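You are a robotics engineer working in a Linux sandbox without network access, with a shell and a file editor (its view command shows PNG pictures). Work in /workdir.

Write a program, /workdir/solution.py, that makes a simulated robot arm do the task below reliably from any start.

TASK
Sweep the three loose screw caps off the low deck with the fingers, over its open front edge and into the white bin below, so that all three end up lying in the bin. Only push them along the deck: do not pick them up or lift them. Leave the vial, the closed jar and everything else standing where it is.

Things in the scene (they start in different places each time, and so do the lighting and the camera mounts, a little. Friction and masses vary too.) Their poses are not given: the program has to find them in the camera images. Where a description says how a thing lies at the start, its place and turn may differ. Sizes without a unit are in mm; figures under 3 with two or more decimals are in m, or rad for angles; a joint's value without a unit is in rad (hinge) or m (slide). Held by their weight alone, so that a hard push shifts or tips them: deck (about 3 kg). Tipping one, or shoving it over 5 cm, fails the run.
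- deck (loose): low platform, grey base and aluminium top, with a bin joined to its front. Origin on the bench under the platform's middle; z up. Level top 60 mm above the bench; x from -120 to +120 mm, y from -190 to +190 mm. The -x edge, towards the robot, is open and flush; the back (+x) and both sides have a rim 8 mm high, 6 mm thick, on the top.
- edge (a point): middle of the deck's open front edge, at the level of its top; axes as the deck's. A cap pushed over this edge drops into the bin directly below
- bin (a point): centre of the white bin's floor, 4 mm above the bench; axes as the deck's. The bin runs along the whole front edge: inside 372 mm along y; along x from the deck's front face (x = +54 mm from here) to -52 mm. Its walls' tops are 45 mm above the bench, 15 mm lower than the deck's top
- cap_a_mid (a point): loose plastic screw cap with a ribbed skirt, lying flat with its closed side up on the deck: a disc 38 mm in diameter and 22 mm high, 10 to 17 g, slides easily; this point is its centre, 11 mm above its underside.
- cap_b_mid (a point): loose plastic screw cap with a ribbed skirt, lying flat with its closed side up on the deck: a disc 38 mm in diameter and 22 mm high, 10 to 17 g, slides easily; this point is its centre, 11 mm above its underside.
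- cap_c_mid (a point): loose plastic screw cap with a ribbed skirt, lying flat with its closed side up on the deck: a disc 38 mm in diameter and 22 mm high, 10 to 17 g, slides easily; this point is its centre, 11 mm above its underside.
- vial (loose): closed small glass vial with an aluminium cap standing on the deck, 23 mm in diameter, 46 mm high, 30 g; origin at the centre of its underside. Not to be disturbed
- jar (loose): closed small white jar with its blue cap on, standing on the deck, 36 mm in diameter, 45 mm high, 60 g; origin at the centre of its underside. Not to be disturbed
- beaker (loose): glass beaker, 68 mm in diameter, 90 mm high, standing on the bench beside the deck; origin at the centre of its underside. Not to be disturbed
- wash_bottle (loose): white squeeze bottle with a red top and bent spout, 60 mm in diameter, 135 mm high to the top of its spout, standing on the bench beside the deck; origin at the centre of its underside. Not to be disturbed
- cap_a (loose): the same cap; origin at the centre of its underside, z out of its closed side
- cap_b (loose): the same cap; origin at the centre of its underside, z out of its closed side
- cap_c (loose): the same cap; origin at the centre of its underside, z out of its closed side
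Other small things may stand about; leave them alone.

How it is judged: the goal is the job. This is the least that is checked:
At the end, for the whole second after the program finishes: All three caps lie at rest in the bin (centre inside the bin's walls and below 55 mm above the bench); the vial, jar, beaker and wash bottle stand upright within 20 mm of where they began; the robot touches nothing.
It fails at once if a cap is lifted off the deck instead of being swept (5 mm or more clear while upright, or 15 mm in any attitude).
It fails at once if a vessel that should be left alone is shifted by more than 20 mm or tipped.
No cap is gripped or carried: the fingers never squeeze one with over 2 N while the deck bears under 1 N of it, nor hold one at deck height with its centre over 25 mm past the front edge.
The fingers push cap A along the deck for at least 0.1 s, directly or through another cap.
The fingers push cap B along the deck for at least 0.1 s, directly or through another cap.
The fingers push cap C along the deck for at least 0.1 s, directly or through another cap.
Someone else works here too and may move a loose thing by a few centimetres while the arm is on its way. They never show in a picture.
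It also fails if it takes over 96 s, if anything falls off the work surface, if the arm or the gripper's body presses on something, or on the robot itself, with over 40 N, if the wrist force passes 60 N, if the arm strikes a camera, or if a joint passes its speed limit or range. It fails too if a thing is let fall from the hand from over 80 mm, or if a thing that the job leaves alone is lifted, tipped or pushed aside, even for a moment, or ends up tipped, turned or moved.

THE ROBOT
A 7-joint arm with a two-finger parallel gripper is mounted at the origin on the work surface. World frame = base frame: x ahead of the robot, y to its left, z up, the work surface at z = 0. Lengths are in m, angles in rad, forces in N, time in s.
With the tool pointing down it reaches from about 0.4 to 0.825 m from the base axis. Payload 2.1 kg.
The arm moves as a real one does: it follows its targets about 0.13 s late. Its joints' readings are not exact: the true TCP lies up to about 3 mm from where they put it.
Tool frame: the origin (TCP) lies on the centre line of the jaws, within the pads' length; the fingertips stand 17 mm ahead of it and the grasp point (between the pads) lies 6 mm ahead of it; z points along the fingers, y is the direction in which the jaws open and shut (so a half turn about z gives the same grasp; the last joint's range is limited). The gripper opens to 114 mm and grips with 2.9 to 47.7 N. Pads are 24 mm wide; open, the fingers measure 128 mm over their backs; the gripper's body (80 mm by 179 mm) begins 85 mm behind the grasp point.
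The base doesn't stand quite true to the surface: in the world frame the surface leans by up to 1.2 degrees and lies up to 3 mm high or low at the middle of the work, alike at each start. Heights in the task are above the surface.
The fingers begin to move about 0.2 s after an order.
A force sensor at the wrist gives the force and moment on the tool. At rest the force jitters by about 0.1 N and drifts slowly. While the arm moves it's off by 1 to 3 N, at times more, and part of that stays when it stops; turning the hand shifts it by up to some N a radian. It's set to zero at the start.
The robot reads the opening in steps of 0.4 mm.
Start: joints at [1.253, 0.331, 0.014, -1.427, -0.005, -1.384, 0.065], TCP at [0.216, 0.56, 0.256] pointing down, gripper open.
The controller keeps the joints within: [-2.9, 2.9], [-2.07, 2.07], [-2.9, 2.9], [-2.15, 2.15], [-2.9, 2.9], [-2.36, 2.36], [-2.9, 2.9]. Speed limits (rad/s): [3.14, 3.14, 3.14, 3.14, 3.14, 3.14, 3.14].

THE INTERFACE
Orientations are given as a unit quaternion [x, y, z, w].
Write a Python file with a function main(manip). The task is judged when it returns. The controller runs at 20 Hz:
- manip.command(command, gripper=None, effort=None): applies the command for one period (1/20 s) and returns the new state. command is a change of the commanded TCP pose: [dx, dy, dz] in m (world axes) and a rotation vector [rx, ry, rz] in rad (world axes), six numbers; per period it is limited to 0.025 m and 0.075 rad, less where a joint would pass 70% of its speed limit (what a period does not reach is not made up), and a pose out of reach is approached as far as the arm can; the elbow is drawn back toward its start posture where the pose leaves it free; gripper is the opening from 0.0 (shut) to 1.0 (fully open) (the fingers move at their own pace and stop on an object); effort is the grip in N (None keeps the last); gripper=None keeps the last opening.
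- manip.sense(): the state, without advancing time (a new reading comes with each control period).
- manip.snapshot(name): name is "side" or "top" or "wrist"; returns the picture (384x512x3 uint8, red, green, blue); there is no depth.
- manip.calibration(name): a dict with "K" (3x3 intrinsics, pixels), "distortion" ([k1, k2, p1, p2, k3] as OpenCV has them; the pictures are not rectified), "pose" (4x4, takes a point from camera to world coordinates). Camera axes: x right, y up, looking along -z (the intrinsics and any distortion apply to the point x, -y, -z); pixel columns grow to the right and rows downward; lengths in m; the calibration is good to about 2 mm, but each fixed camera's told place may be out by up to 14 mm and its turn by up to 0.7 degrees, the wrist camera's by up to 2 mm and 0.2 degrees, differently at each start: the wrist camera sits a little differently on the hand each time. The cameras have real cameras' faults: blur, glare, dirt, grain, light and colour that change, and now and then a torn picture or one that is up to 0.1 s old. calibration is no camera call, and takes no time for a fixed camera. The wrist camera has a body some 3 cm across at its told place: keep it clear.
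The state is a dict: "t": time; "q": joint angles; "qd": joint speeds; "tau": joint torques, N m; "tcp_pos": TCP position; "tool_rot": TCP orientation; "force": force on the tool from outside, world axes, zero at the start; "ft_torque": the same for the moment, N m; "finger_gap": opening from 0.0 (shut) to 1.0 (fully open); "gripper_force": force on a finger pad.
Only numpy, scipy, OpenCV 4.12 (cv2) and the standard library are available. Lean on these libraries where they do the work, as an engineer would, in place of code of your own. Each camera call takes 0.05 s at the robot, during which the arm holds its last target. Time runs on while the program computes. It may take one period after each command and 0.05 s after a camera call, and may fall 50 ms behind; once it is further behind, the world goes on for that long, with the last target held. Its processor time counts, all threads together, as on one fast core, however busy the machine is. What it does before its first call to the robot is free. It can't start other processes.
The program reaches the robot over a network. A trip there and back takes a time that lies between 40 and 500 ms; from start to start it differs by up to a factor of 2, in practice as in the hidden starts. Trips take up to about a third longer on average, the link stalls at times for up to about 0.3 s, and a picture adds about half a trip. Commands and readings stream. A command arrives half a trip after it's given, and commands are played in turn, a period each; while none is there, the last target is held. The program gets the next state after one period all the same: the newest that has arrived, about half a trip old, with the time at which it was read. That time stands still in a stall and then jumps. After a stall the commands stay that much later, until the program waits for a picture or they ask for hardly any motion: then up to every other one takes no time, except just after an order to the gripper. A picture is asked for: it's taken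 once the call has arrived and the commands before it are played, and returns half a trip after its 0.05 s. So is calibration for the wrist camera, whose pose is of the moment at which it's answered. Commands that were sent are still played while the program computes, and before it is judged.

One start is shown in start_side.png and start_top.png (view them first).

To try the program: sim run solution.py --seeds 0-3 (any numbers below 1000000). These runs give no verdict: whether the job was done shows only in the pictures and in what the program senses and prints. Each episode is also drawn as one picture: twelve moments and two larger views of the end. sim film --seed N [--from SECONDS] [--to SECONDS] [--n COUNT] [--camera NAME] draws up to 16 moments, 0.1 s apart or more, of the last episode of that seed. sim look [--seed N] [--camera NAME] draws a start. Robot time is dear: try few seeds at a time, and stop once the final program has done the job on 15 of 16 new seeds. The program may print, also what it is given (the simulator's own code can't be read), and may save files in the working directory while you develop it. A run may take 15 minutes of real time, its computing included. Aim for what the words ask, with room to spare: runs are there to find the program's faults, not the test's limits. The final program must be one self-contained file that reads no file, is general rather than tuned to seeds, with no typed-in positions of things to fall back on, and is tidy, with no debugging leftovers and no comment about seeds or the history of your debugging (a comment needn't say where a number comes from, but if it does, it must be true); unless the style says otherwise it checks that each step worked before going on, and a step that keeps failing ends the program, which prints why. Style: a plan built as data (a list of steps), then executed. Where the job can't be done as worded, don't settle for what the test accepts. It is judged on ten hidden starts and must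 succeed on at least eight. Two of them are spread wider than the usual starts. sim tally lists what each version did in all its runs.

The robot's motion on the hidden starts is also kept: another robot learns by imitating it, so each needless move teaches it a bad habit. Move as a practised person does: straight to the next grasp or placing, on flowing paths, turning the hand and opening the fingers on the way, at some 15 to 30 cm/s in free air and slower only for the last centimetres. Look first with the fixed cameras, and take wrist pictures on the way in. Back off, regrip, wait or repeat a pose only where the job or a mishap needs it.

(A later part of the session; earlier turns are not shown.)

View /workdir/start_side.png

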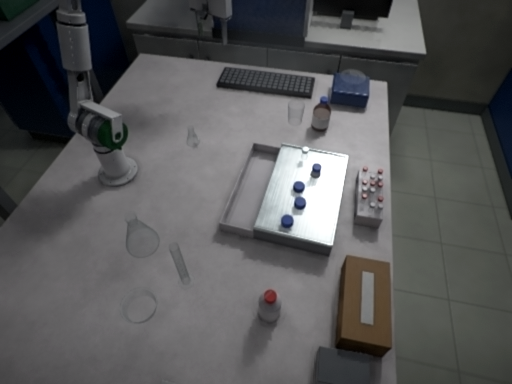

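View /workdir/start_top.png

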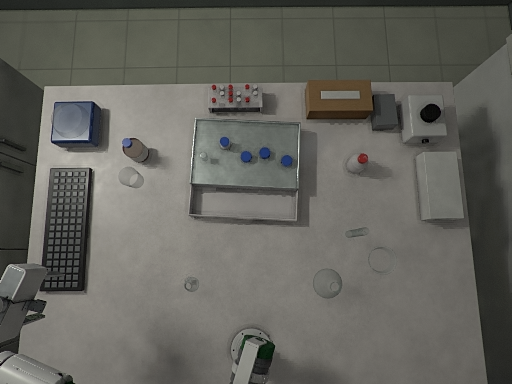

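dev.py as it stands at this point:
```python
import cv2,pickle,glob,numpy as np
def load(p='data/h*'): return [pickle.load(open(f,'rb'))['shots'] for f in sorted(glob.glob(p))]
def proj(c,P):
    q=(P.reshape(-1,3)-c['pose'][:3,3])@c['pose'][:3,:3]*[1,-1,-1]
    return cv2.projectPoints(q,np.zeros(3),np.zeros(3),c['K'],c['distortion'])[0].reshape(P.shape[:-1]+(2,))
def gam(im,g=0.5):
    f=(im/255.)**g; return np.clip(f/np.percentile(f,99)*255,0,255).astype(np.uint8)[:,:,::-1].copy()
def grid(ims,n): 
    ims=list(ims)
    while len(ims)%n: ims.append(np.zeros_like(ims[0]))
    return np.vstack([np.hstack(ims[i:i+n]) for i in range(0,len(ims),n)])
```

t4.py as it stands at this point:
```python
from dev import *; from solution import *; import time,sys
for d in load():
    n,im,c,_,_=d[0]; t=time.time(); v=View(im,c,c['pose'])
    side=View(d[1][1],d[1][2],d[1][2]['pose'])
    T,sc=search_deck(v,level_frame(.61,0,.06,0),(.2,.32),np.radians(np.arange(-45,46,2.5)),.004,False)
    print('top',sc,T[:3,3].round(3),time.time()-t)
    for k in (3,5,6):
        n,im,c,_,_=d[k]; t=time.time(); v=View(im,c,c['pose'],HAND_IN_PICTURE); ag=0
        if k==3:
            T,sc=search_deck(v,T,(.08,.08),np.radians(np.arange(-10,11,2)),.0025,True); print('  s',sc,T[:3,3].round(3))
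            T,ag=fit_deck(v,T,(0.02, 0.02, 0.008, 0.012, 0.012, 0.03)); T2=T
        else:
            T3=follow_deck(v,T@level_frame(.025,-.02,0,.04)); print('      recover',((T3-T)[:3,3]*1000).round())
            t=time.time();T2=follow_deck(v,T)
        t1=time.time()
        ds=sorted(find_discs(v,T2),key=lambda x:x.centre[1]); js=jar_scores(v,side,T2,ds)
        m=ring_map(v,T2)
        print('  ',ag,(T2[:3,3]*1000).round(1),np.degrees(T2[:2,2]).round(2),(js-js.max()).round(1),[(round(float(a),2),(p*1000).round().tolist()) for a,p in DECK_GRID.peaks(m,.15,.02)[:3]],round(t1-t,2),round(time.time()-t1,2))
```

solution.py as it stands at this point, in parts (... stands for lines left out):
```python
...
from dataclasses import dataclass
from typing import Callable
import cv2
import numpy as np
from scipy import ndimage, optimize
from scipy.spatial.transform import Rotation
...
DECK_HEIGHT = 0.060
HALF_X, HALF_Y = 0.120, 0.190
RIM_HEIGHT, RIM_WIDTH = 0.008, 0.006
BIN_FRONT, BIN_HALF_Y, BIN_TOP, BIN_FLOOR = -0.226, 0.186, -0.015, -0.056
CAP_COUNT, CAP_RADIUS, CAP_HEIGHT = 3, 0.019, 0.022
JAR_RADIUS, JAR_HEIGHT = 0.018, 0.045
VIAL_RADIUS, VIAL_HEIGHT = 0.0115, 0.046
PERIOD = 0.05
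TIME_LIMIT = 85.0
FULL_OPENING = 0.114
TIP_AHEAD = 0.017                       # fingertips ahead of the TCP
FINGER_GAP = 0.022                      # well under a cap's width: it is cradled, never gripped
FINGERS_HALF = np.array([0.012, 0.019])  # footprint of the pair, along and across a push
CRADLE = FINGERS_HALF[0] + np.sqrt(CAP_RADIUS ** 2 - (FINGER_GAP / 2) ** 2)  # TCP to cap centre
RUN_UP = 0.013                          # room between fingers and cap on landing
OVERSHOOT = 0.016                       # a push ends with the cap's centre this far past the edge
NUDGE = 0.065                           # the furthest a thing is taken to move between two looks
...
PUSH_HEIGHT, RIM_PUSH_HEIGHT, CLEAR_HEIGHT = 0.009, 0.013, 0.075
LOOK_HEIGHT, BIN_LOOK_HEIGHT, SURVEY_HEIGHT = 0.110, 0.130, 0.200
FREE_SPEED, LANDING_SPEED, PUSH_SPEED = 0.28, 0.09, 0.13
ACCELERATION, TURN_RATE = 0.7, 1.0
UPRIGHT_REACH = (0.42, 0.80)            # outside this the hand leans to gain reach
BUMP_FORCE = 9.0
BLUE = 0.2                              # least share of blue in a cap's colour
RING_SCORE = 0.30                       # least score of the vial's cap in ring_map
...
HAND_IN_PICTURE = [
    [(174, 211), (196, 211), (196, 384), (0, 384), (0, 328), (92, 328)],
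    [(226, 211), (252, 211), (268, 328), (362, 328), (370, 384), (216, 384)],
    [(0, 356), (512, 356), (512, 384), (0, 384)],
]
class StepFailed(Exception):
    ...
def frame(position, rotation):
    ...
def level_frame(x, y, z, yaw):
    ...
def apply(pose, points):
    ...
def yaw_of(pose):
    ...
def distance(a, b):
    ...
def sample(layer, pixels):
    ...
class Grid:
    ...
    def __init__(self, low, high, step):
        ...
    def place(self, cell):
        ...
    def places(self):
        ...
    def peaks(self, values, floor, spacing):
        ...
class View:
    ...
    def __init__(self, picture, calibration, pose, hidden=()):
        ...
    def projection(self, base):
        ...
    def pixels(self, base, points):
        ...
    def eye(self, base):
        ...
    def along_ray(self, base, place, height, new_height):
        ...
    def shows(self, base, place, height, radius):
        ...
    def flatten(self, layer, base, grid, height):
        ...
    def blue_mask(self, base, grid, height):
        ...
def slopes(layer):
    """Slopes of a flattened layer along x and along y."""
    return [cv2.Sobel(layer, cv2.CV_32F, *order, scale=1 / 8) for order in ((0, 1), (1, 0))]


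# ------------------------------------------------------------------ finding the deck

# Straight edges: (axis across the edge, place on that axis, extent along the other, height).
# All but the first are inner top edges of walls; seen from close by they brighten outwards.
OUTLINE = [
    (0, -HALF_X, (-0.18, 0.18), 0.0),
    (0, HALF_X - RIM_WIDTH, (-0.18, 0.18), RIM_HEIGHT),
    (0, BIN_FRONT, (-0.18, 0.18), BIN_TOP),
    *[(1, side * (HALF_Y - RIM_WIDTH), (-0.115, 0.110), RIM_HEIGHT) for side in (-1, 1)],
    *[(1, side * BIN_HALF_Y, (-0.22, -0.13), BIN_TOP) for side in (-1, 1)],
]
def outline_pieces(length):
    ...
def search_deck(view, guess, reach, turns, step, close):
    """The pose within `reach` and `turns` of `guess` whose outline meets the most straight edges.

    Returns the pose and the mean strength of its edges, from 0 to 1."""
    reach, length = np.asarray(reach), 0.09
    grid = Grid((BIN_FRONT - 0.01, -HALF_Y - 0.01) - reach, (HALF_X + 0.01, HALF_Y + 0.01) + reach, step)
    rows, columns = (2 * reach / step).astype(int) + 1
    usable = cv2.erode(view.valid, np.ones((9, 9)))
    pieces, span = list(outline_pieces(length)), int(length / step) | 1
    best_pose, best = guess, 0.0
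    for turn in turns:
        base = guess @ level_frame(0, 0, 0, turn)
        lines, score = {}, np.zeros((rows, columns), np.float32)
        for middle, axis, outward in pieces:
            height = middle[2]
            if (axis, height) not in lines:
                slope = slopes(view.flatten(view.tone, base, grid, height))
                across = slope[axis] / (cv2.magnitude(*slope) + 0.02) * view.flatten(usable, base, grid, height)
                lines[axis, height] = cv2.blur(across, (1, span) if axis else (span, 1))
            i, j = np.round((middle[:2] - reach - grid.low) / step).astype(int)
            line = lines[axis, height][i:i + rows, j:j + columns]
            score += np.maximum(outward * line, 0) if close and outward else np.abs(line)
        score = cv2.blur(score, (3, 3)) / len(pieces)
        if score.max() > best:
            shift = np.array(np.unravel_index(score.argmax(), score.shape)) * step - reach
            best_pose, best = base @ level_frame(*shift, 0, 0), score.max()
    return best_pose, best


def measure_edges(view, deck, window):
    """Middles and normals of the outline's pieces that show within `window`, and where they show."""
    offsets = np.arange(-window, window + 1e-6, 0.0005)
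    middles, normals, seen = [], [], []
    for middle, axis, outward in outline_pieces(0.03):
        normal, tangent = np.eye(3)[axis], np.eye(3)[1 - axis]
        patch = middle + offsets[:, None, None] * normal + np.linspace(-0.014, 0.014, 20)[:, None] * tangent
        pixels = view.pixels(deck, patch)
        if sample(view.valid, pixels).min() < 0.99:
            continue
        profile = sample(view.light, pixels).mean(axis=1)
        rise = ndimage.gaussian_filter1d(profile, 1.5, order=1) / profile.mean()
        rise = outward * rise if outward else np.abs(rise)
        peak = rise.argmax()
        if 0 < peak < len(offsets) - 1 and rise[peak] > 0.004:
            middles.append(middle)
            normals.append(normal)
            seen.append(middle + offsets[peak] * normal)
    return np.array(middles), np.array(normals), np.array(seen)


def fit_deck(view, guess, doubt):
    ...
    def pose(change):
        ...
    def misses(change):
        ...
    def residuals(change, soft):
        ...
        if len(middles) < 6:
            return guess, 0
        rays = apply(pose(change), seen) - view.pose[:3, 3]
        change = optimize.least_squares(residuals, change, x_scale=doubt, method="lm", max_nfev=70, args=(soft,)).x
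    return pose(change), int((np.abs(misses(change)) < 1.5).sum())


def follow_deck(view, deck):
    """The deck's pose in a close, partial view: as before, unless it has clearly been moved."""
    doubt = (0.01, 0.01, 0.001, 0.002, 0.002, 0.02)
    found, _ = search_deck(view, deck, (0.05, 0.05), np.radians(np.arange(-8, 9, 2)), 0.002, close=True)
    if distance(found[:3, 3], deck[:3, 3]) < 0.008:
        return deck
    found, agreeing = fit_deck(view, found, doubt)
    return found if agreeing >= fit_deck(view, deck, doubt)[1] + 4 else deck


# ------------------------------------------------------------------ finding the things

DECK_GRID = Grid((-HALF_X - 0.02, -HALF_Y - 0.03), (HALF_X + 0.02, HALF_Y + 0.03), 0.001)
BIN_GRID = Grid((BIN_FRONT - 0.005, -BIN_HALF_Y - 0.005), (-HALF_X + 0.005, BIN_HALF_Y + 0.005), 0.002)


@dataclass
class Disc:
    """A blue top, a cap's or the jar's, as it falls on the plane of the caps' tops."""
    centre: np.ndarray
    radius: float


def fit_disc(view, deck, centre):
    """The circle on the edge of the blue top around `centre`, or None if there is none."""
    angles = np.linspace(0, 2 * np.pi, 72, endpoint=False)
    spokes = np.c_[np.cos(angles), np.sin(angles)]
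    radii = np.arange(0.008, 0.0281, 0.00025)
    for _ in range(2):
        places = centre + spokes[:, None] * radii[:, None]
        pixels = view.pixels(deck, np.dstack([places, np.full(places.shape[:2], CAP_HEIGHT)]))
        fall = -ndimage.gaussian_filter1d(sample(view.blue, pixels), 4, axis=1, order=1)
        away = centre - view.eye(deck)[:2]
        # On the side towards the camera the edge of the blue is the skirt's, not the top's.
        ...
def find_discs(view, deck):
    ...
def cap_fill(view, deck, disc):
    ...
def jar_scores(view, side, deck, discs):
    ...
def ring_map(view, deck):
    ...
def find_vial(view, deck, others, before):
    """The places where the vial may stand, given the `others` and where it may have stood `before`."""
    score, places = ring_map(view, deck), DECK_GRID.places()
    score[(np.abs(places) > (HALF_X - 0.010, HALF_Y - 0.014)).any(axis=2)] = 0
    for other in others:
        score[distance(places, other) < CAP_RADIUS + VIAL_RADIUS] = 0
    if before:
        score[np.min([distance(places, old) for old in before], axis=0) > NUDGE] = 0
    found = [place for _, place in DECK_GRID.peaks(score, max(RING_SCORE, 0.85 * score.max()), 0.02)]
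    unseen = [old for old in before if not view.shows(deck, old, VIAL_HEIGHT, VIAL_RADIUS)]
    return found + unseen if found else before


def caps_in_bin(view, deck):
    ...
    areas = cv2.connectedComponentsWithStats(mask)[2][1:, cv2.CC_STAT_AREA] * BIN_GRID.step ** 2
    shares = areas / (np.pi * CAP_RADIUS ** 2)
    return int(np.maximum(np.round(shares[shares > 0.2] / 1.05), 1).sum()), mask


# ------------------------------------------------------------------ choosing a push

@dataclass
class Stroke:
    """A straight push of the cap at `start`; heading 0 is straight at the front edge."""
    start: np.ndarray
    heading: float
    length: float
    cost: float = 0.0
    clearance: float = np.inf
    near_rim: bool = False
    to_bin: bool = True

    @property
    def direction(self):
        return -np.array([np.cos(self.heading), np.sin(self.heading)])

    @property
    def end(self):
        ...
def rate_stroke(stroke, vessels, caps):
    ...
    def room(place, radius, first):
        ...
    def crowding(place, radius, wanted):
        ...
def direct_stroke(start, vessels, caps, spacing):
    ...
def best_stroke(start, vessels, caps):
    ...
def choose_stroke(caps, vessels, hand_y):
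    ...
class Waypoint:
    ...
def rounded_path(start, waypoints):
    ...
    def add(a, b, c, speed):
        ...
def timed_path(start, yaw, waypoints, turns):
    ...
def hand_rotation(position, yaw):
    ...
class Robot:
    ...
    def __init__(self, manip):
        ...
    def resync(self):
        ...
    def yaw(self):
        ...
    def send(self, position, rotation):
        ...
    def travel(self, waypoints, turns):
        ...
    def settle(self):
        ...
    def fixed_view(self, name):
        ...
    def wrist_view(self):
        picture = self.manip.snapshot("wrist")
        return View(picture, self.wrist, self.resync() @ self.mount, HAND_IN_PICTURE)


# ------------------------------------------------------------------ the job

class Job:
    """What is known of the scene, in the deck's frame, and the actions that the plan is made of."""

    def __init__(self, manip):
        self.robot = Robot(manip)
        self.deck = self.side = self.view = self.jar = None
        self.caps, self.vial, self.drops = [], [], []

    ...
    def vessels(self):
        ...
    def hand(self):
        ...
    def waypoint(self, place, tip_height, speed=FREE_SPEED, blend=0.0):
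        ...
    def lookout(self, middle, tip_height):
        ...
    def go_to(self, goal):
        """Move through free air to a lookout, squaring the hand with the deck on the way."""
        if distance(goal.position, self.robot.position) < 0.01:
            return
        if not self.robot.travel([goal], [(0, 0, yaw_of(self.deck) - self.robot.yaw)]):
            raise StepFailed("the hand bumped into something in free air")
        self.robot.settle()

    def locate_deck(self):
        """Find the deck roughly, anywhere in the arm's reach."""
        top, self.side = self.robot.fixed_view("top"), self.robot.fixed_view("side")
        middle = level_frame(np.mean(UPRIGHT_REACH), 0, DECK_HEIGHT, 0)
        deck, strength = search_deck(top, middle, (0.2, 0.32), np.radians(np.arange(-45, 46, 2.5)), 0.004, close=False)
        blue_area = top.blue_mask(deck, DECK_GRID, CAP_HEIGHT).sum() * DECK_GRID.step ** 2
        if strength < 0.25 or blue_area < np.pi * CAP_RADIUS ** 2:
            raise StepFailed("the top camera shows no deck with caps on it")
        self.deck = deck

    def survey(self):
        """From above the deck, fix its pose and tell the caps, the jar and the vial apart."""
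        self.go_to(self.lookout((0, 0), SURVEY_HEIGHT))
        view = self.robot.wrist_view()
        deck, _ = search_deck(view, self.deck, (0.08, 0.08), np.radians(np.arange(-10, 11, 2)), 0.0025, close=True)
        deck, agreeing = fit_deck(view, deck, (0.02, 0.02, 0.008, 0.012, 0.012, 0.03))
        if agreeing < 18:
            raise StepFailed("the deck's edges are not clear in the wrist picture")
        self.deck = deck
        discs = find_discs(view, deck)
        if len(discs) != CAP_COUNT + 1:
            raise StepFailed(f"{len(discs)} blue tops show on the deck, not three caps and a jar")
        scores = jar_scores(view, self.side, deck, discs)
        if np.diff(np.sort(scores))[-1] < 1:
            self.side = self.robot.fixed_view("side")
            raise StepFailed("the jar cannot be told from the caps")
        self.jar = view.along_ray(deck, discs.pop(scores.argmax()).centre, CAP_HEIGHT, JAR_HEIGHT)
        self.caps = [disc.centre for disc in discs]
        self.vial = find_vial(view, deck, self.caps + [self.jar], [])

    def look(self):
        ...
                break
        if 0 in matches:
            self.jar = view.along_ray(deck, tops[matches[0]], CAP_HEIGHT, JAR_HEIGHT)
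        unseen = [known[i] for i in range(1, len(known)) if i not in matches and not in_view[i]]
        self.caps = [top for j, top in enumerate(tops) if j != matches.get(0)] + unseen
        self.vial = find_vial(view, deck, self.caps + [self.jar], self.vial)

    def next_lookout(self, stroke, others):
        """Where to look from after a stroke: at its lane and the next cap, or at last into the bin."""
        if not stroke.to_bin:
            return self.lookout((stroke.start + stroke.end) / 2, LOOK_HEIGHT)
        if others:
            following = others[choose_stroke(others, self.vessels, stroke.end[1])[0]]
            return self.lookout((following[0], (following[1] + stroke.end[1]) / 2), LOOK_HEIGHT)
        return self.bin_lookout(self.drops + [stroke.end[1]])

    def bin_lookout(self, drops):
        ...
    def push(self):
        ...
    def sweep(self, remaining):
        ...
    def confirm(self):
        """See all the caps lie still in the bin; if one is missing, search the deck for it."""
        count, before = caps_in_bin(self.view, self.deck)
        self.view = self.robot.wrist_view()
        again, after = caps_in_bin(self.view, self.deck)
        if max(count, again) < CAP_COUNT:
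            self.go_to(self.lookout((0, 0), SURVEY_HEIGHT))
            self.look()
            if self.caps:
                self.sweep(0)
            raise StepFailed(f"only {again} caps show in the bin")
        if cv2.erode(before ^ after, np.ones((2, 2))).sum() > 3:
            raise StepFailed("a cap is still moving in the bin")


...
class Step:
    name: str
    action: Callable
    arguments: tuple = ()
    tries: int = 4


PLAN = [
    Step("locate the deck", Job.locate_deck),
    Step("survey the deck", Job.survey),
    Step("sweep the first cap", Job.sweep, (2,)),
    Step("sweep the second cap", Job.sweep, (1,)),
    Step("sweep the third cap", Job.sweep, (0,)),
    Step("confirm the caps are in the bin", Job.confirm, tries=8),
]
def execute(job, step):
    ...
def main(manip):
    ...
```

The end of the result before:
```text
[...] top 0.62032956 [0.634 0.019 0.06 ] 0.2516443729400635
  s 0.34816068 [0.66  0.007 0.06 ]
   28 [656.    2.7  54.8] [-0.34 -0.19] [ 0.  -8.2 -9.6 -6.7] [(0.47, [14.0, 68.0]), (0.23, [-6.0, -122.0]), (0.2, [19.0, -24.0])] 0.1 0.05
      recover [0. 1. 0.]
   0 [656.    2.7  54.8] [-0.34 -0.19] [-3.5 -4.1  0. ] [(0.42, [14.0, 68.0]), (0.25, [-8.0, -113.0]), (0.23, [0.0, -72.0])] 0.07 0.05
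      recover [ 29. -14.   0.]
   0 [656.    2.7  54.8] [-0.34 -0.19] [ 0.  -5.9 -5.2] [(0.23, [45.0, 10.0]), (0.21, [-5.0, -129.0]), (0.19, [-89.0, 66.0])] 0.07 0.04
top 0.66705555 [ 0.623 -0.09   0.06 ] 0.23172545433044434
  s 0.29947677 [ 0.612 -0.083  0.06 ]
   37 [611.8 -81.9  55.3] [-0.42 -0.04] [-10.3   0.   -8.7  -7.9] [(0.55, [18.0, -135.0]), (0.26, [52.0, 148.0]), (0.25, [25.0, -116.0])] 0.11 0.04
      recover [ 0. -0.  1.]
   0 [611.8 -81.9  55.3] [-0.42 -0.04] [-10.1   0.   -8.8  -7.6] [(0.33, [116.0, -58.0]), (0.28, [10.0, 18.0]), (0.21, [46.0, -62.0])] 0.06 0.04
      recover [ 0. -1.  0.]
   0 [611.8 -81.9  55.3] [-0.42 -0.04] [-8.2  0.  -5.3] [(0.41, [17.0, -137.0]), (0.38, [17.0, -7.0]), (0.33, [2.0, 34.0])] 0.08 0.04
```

```bash
cd /workdir; cat > t5.py <<'E'
from dev import *; from solution import *
P=[(568.9,160.7,52.1,-5.8),(567.5,-124.1,55.3,2.8),(568.2,118.3,51.3,-11.4),(578.4,75.3,53.1,-11),(655.9,2.5,54.8,13.3),(611.9,-82,55.3,-13.3)]
ims=[]
for d,p in zip(load(),P):
    T=level_frame(p[0]/1e3,p[1]/1e3,p[2]/1e3,np.radians(p[3]))
    n,im,c,_,_=d[3]; v=View(im,c,c['pose'],HAND_IN_PICTURE)
    g=Grid((-.26,-.2),np.array((-.08,.2)),.0006)
    o=v.flatten(gam(im,1),T,g,0); r=int(.14/.0006); o[r,:20]=(0,0,255); o[r,-20:]=(0,0,255)
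    ims.append(cv2.flip(o,-1))
cv2.imwrite('a.png',grid(ims,2))
E
python3 t5.py
```

View /workdir/a.png

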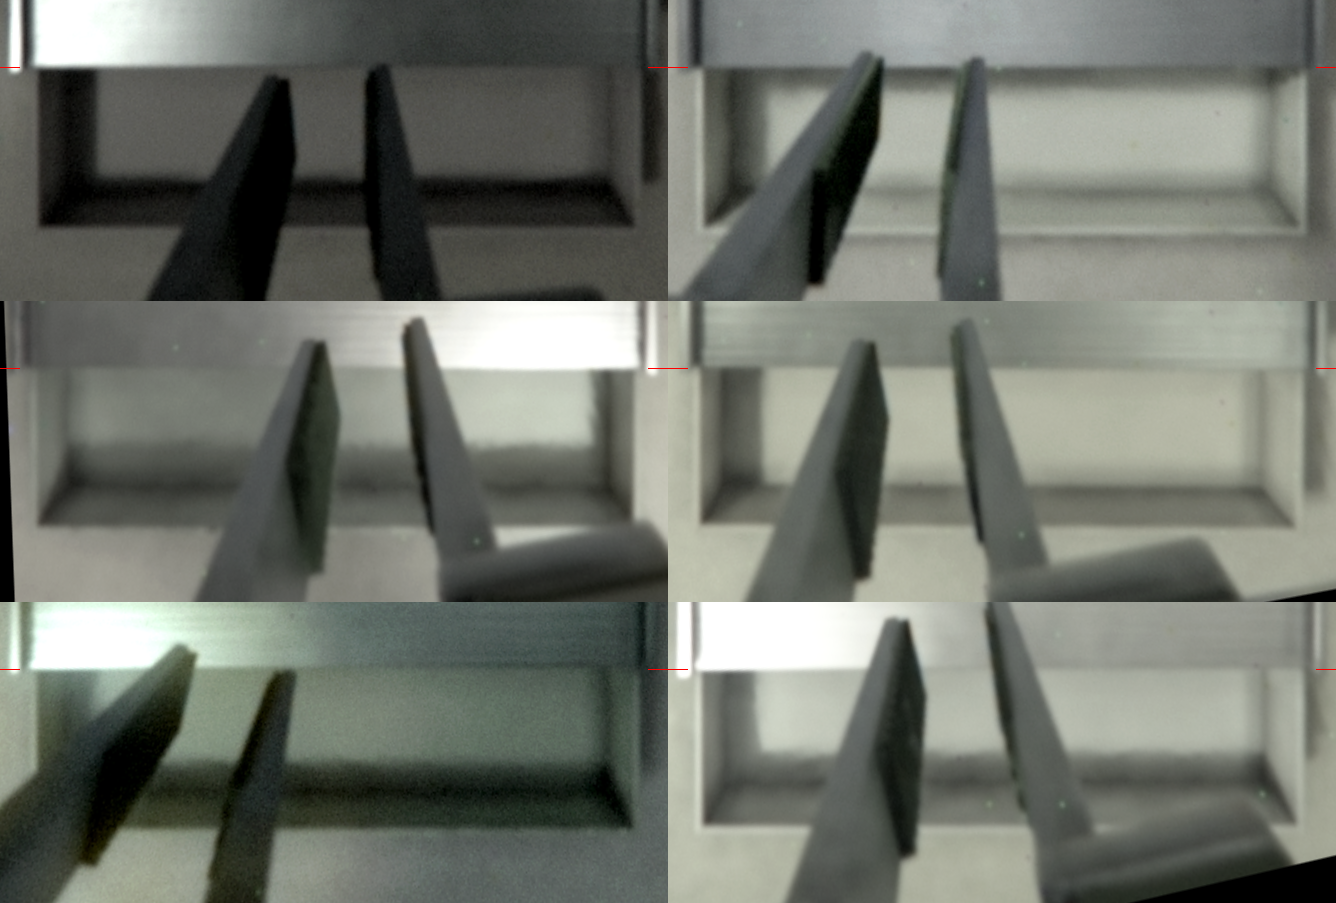

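```bash
cd /workdir; python3 - <<'E'
s=open('solution.py').read()
def rep(a,b):
    global s
    assert s.count(a)==1,a
    s=s.replace(a,b)
rep('''# All but the first are inner top edges of walls; seen from close by they brighten outwards.
''','''# The first is the open edge, where the bluish metal meets the bin. The others are inner top edges
# of walls; seen from close by they brighten outwards.
''')
rep('''        score = cv2.blur(score, (3, 3))''','''            if close and not outward:
                score += np.clip(tint[i:i + rows, j:j + columns] / 0.012, -1, 1)
        score = cv2.blur(score, (3, 3))''')
rep('''        for middle, axis, outward in pieces:
''','''        if close:
            tint = slopes(view.flatten(view.blue_share, base, grid, 0))[0] * view.flatten(usable, base, grid, 0)
            tint = cv2.blur(tint, (span, 1))
        for middle, axis, outward in pieces:
''')
rep('''    usable = cv2.erode(view.valid, np.ones((9, 9)))
''','''    usable = cv2.erode(view.valid * (view.blue_share < BLUE), np.ones((9, 9)))
''')
rep('''        rise = outward * rise if outward else np.abs(rise)
''','''        tint = ndimage.gaussian_filter1d(sample(view.blue_share, pixels).mean(axis=1), 2, order=1)
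        rise = outward * rise if outward else np.abs(rise) + 2 * tint
''')
a=s.index('def follow_deck'); b=s.index('# ------------------------------------------------------------------ finding the things')
s=s[:a]+s[b:]
rep('''    found = [place for _, place in DECK_GRID.peaks(score, max(RING_SCORE, 0.85 * score.max()), 0.02)]
''','''        if len(before) == 1 and score[distance(places, before[0]) < 0.006].max() > max(RING_SCORE, 0.7 * score.max()):
            return before
    floor = max(RING_SCORE * (1.2 if before else 1), 0.85 * score.max())
    found = [place for _, place in DECK_GRID.peaks(score, floor, 0.02)]
''')
a=s.index('    def survey(self)'); b=s.index('    def next_lookout')
s=s[:a]+'''    def view_whole_deck(self):
        """From above the deck, fix its pose; return the picture."""
        self.go_to(self.lookout((0, 0), SURVEY_HEIGHT))
        view = self.robot.wrist_view()
        deck, _ = search_deck(view, self.deck, (0.08, 0.08), np.radians(np.arange(-10, 11, 2)), 0.0025, close=True)
        deck, agreeing = fit_deck(view, deck, (0.02, 0.02, 0.008, 0.012, 0.012, 0.03))
        if agreeing < 18:
            raise StepFailed("the deck's edges are not clear in the wrist picture")
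        self.deck = deck
        return view

    def survey(self):
        """Fix the deck and tell the caps, the jar and the vial apart."""
        view = self.view_whole_deck()
        discs = find_discs(view, self.deck)
        if len(discs) != CAP_COUNT + 1:
            raise StepFailed(f"{len(discs)} blue tops show on the deck, not three caps and a jar")
        scores = jar_scores(view, self.side, self.deck, discs)
        if np.diff(np.sort(scores))[-1] < 1:
            self.side = self.robot.fixed_view("side")
            raise StepFailed("the jar cannot be told from the caps")
        self.jar = view.along_ray(self.deck, discs.pop(scores.argmax()).centre, CAP_HEIGHT, JAR_HEIGHT)
        self.caps = [disc.centre for disc in discs]
        self.vial = find_vial(view, self.deck, self.caps + [self.jar], [])

    def sight(self, view):
        """Pair the blue tops in a picture with the jar and the caps as they are known."""
        tops = [disc.centre for disc in find_discs(view, self.deck)]
        known = np.array([view.along_ray(self.deck, self.jar, JAR_HEIGHT, CAP_HEIGHT)] + self.caps)
        in_view = np.array([view.shows(self.deck, place, CAP_HEIGHT, CAP_RADIUS) for place in known])
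        gaps = distance(known[:, None], np.reshape(tops, (1, -1, 2)))
        pairs = optimize.linear_sum_assignment(np.minimum(gaps - NUDGE * (1 + in_view[:, None]), 0))
        pairs = {i: j for i, j in zip(*pairs) if gaps[i, j] < NUDGE}
        absent = [i for i in range(len(known)) if i not in pairs]
        return Sighting(
            view=view,
            jar=view.along_ray(self.deck, tops[pairs[0]], CAP_HEIGHT, JAR_HEIGHT) if 0 in pairs else self.jar,
            caps=[top for j, top in enumerate(tops) if j != pairs.get(0)]
            + [known[i] for i in absent if i and not in_view[i]],
            missing=in_view[absent].any(),
            all_shifted=bool(pairs) and min(gaps[pair] for pair in pairs.items()) > 0.012)

    def adopt(self, sighting):
        self.view, self.jar, self.caps = sighting.view, sighting.jar, sighting.caps
        self.vial = find_vial(self.view, self.deck, self.caps + [self.jar], self.vial)

    def look(self):
        """Bring the scene up to date from a wrist picture; what is out of view stays as it was."""
        sighting = self.sight(self.robot.wrist_view())
        if sighting.missing or sighting.all_shifted:
            sighting = self.sight(self.robot.wrist_view())
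        if sighting.all_shifted:  # the deck itself may have been moved
            sighting = self.sight(self.view_whole_deck())
        self.adopt(sighting)

'''+s[b:]
rep('''            self.go_to(self.lookout((0, 0), SURVEY_HEIGHT))
            self.look()
            if self.caps:''','''            self.adopt(self.sight(self.view_whole_deck()))
            if self.caps:''')
rep('''class Job:
''','''@dataclass
class Sighting:
    """The jar and the caps according to one picture."""
    view: View
    jar: np.ndarray
    caps: list
    missing: bool       # something that should be in the picture is not
    all_shifted: bool   # nothing is where it was


class Job:
''')
open('solution.py','w').write(s)
t=open('t4.py').read()
a=t.index("        else:\n"); b=t.index("        t1=")
open('t4.py','w').write((t[:a]+t[b:]).replace('(3,5,6)','(3,)'))
E
python3 t4.py
cat > wrap.txt <<'E'

import pickle, os, time
_main = main
class Rec:
    def __init__(s, m): s.m=m; s.log=[]; s.shots=[]; s.cal={}
    def command(s,c,g=None,e=None):
        st=s.m.command(c,g,e); s.log.append((np.array(c),st)); return st
    def sense(s): return s.m.sense()
    def calibration(s,n): s.cal[n]=s.m.calibration(n); return s.cal[n]
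    def snapshot(s,n):
        im=s.m.snapshot(n); s.shots.append([n,im,s.m.sense(),None]); return im
def mm(x): return (np.array(x)*1000).round().astype(int).tolist()
def _hook(name):
    f=getattr(Job,name)
    def g(self,*a):
        try: return f(self,*a)
        finally:
            r=self.robot.manip
            if self.deck is not None:
                r.shots[-1][3]=dict(deck=self.deck,caps=list(self.caps),jar=self.jar,vial=list(self.vial))
                print('%.1f'%r.sense()['t'],name,mm(self.deck[:3,3]),'%.1f'%np.degrees(yaw_of(self.deck)),'caps',mm(self.caps),'jar',None if self.jar is None else mm(self.jar),'vial',mm(self.vial))
    setattr(Job,name,g); return g
PLAN[0].action=_hook('locate_deck'); PLAN[1].action=_hook('survey'); _hook('adopt')
_cs=choose_stroke
def choose_stroke(c,v,h):
    i,k=_cs(c,v,h)
    if abs(k.heading)>0.01 or k.cost>2 or not k.to_bin: print('   stroke',mm(k.start),round(np.degrees(k.heading)),mm(k.length),'cost %.1f'%k.cost,'clr',mm(k.clearance),k.near_rim,k.to_bin)
    return i,k
def main(manip):
    r=Rec(manip)
    try: _main(r)
    finally:
        F=np.array([st['force'] for _,st in r.log])
        print('max force step',max(distance(F[i],np.median(F[max(0,i-19):i+1],axis=0)) for i in range(len(F))).round(1))
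        k=r.shots[0][3]['deck']; name='data/r_%d_%d.pkl'%tuple(mm(k[:2,3])); print(name)
        pickle.dump(dict(shots=r.shots,log=r.log,cal=r.cal),open(name,'wb'))
E
cat solution.py wrap.txt > rec.py; sim run rec.py --seeds 0-1
```

```text
top 0.59518266 [0.577 0.15  0.06 ] 0.2217104434967041
  s 0.5157697 [0.573 0.155 0.06 ]
   31 [569.1 160.7  52. ] [-0.25  0.05] [ 0.  -9.  -8.2 -3.3] [(0.47, [3.0, 65.0]), (0.27, [-25.0, -124.0]), (0.26, [15.0, 38.0])] 0.11 0.04
top 0.7226954 [ 0.568 -0.138  0.06 ] 0.18747735023498535
  s 0.47882572 [ 0.57  -0.123  0.06 ]
   32 [ 567.4 -124.1   55.4] [-0.43 -0.37] [-8.3  0.  -6.5 -5.8] [(0.57, [-17.0, -66.0]), (0.31, [-33.0, -91.0]), (0.28, [-18.0, 108.0])] 0.1 0.05
top 0.65865004 [0.564 0.108 0.06 ] 0.22141456604003906
  s 0.4008435 [0.57 0.11 0.06]
   33 [568.2 118.4  51.4] [0.09 0.32] [-7.6 -7.2 -9.5  0. ] [(0.44, [-5.0, 138.0]), (0.28, [16.0, 59.0]), (0.27, [45.0, 10.0])] 0.12 0.05
top 0.68561584 [0.593 0.069 0.06 ] 0.22112584114074707
  s 0.4112903 [0.58  0.069 0.06 ]
   31 [578.2  75.5  53.1] [-0.05  0.01] [-9.3 -9.   0.  -5.6] [(0.51, [2.0, -138.0]), (0.26, [-89.0, -179.0]), (0.24, [-2.0, 110.0])] 0.12 0.05
top 0.61547756 [0.634 0.019 0.06 ] 0.210557222366333
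  s 0.49703184 [0.66  0.004 0.06 ]
   29 [656.    2.6  54.8] [-0.25 -0.22] [ 0.  -8.1 -9.6 -6.6] [(0.47, [14.0, 68.0]), (0.23, [-6.0, -122.0]), (0.2, [19.0, -24.0])] 0.13 0.05
top 0.66684127 [ 0.623 -0.09   0.06 ] 0.2333078384399414
  s 0.36261863 [ 0.614 -0.083  0.06 ]
   36 [612.  -81.9  55.3] [-0.47 -0.01] [-10.4   0.   -8.7  -7.9] [(0.54, [18.0, -135.0]), (0.27, [52.0, 148.0]), (0.24, [25.0, -116.0])] 0.13 0.05
seed 0: stopped at 18.14 s: the program stopped with an error, or used up its computing time (18.14 s, 0.33 s of it while the program computed)
  peaks (forces smoothed over 0.04 s; joint_speed as a share of its limit): {'wrist_N': 1.27, 'joint_speed': 0.21}
  printed:
    Traceback (most recent call last):
      File "/workdir/rec.py", line 830, in main
        k=r.shots[0][3]['deck']; name='data/r_%d_%d.pkl'%tuple(mm(k[:2,3])); print(name)
          ~~~~~~~~~~~~~^^^^^^^^
    TypeError: 'NoneType' object is not subscriptable
    1.3 locate_deck [623, -90, 60] -15.0 caps [] jar None vial []
    5.2 survey [612, -81, 54] -13.3 caps [[23, -68], [23, 135], [-31, 66]] jar [3, 5] vial [[19, -135]]
       stroke [-31, 66] 3 105 cost 0.3 clr 26 False True
    9.6 adopt [612, -81, 54] -13.3 caps [[-32, 66], [23, 135]] jar [2, 4] vial [[19, -135]]
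       stroke [-32, 66] 3 104 cost 0.3 clr 26 False True
    13.3 adopt [612, -81, 54] -13.3 caps [[23, 134]] jar [3, 3] vial [[19, -135]]
    17.5 adopt [612, -81, 54] -13.3 caps [] jar [3, 3] vial [[19, -135]]
    Done: three caps lie still in the bin.
    max force step 4.4
seed 1: stopped at 17.36 s: the program stopped with an error, or used up its computing time (17.36 s, 0.31 s of it while the program computed)
  peaks (forces smoothed over 0.04 s; joint_speed as a share of its limit): {'wrist_N': 1.2, 'joint_speed': 0.19}
  printed:
    Traceback (most recent call last):
      File "/workdir/rec.py", line 830, in main
        k=r.shots[0][3]['deck']; name='data/r_%d_%d.pkl'%tuple(mm(k[:2,3])); print(name)
          ~~~~~~~~~~~~~^^^^^^^^
    TypeError: 'NoneType' object is not subscriptable
    1.2 locate_deck [634, 19, 60] 15.0 caps [] jar None vial []
    4.9 survey [657, 3, 54] 13.4 caps [[-25, -70], [2, -4], [-13, 143]] jar [-13, -141] vial [[14, 69]]
    8.9 adopt [657, 3, 54] 13.4 caps [[-26, -72], [1, -5]] jar [-13, -141] vial [[14, 69]]
    12.8 adopt [657, 3, 54] 13.4 caps [[-26, -71]] jar [-14, -141] vial [[14, 69]]
    16.8 adopt [657, 3, 54] 13.4 caps [] jar [-14, -141] vial [[14, 69]]
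    Done: three caps lie still in the bin.
    max force step 4.1
seed 0 drawn, picture: /workdir/pics/film_9_0.png
seed 1 drawn, picture: /workdir/pics/film_9_1.png
2 run
```

View /workdir/pics/film_9_0.png

```bash
cd /workdir; sed -i 's/r.shots\[0\]\[3\]/[x[3] for x in r.shots if x[3]][0]/' wrap.txt; sim film --seed 1 --from 5.6 --to 8.6 --n 16 --camera wrist
```

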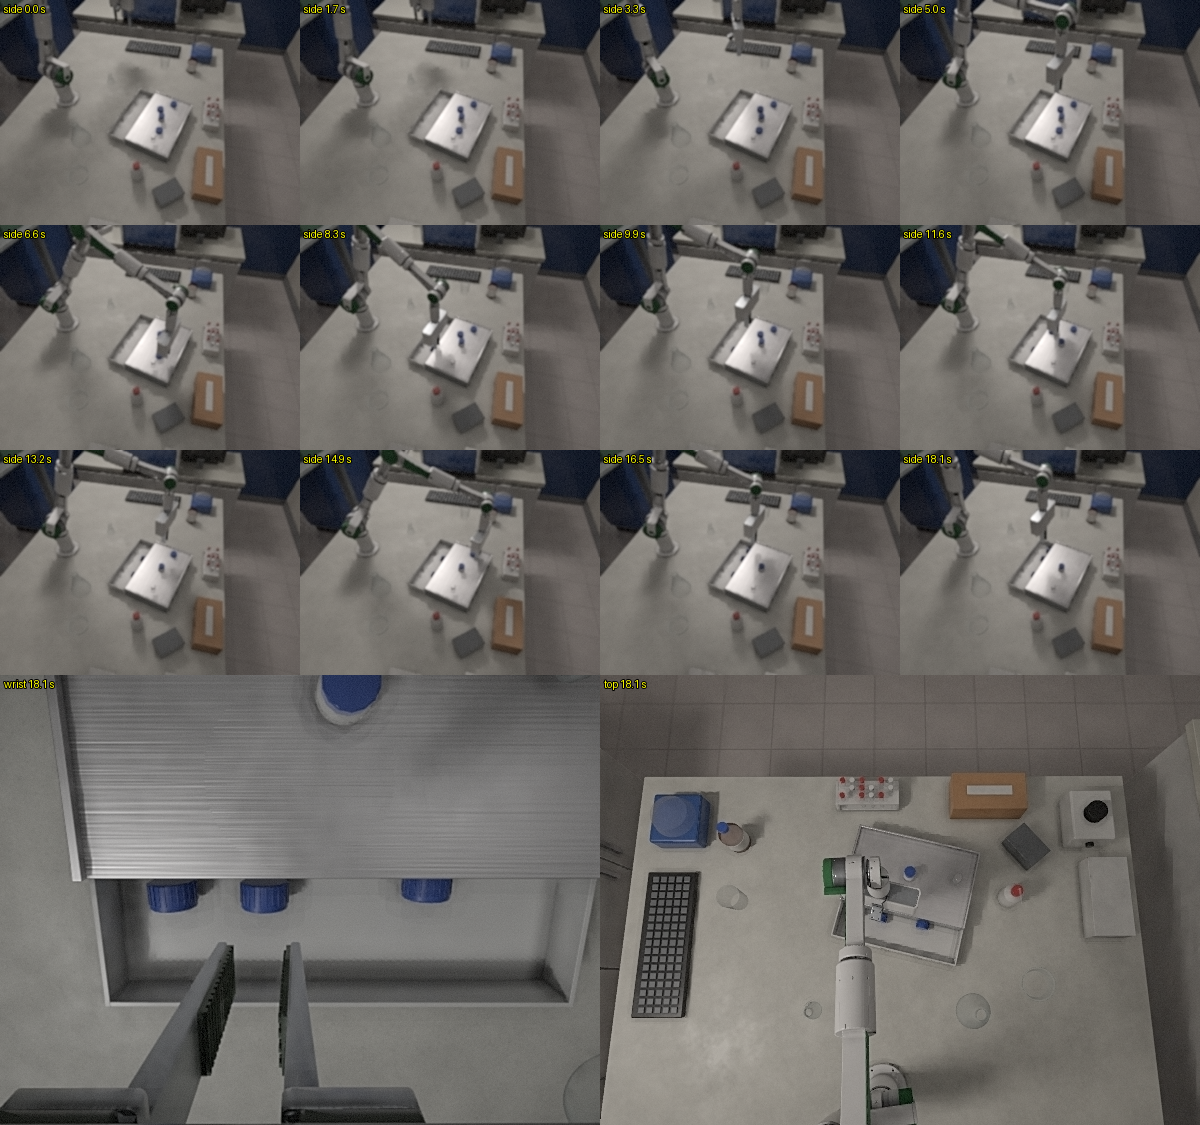

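```text
picture: /workdir/pics/part_0_1.png
```

View /workdir/pics/part_0_1.png

View /workdir/pics/film_9_1.png

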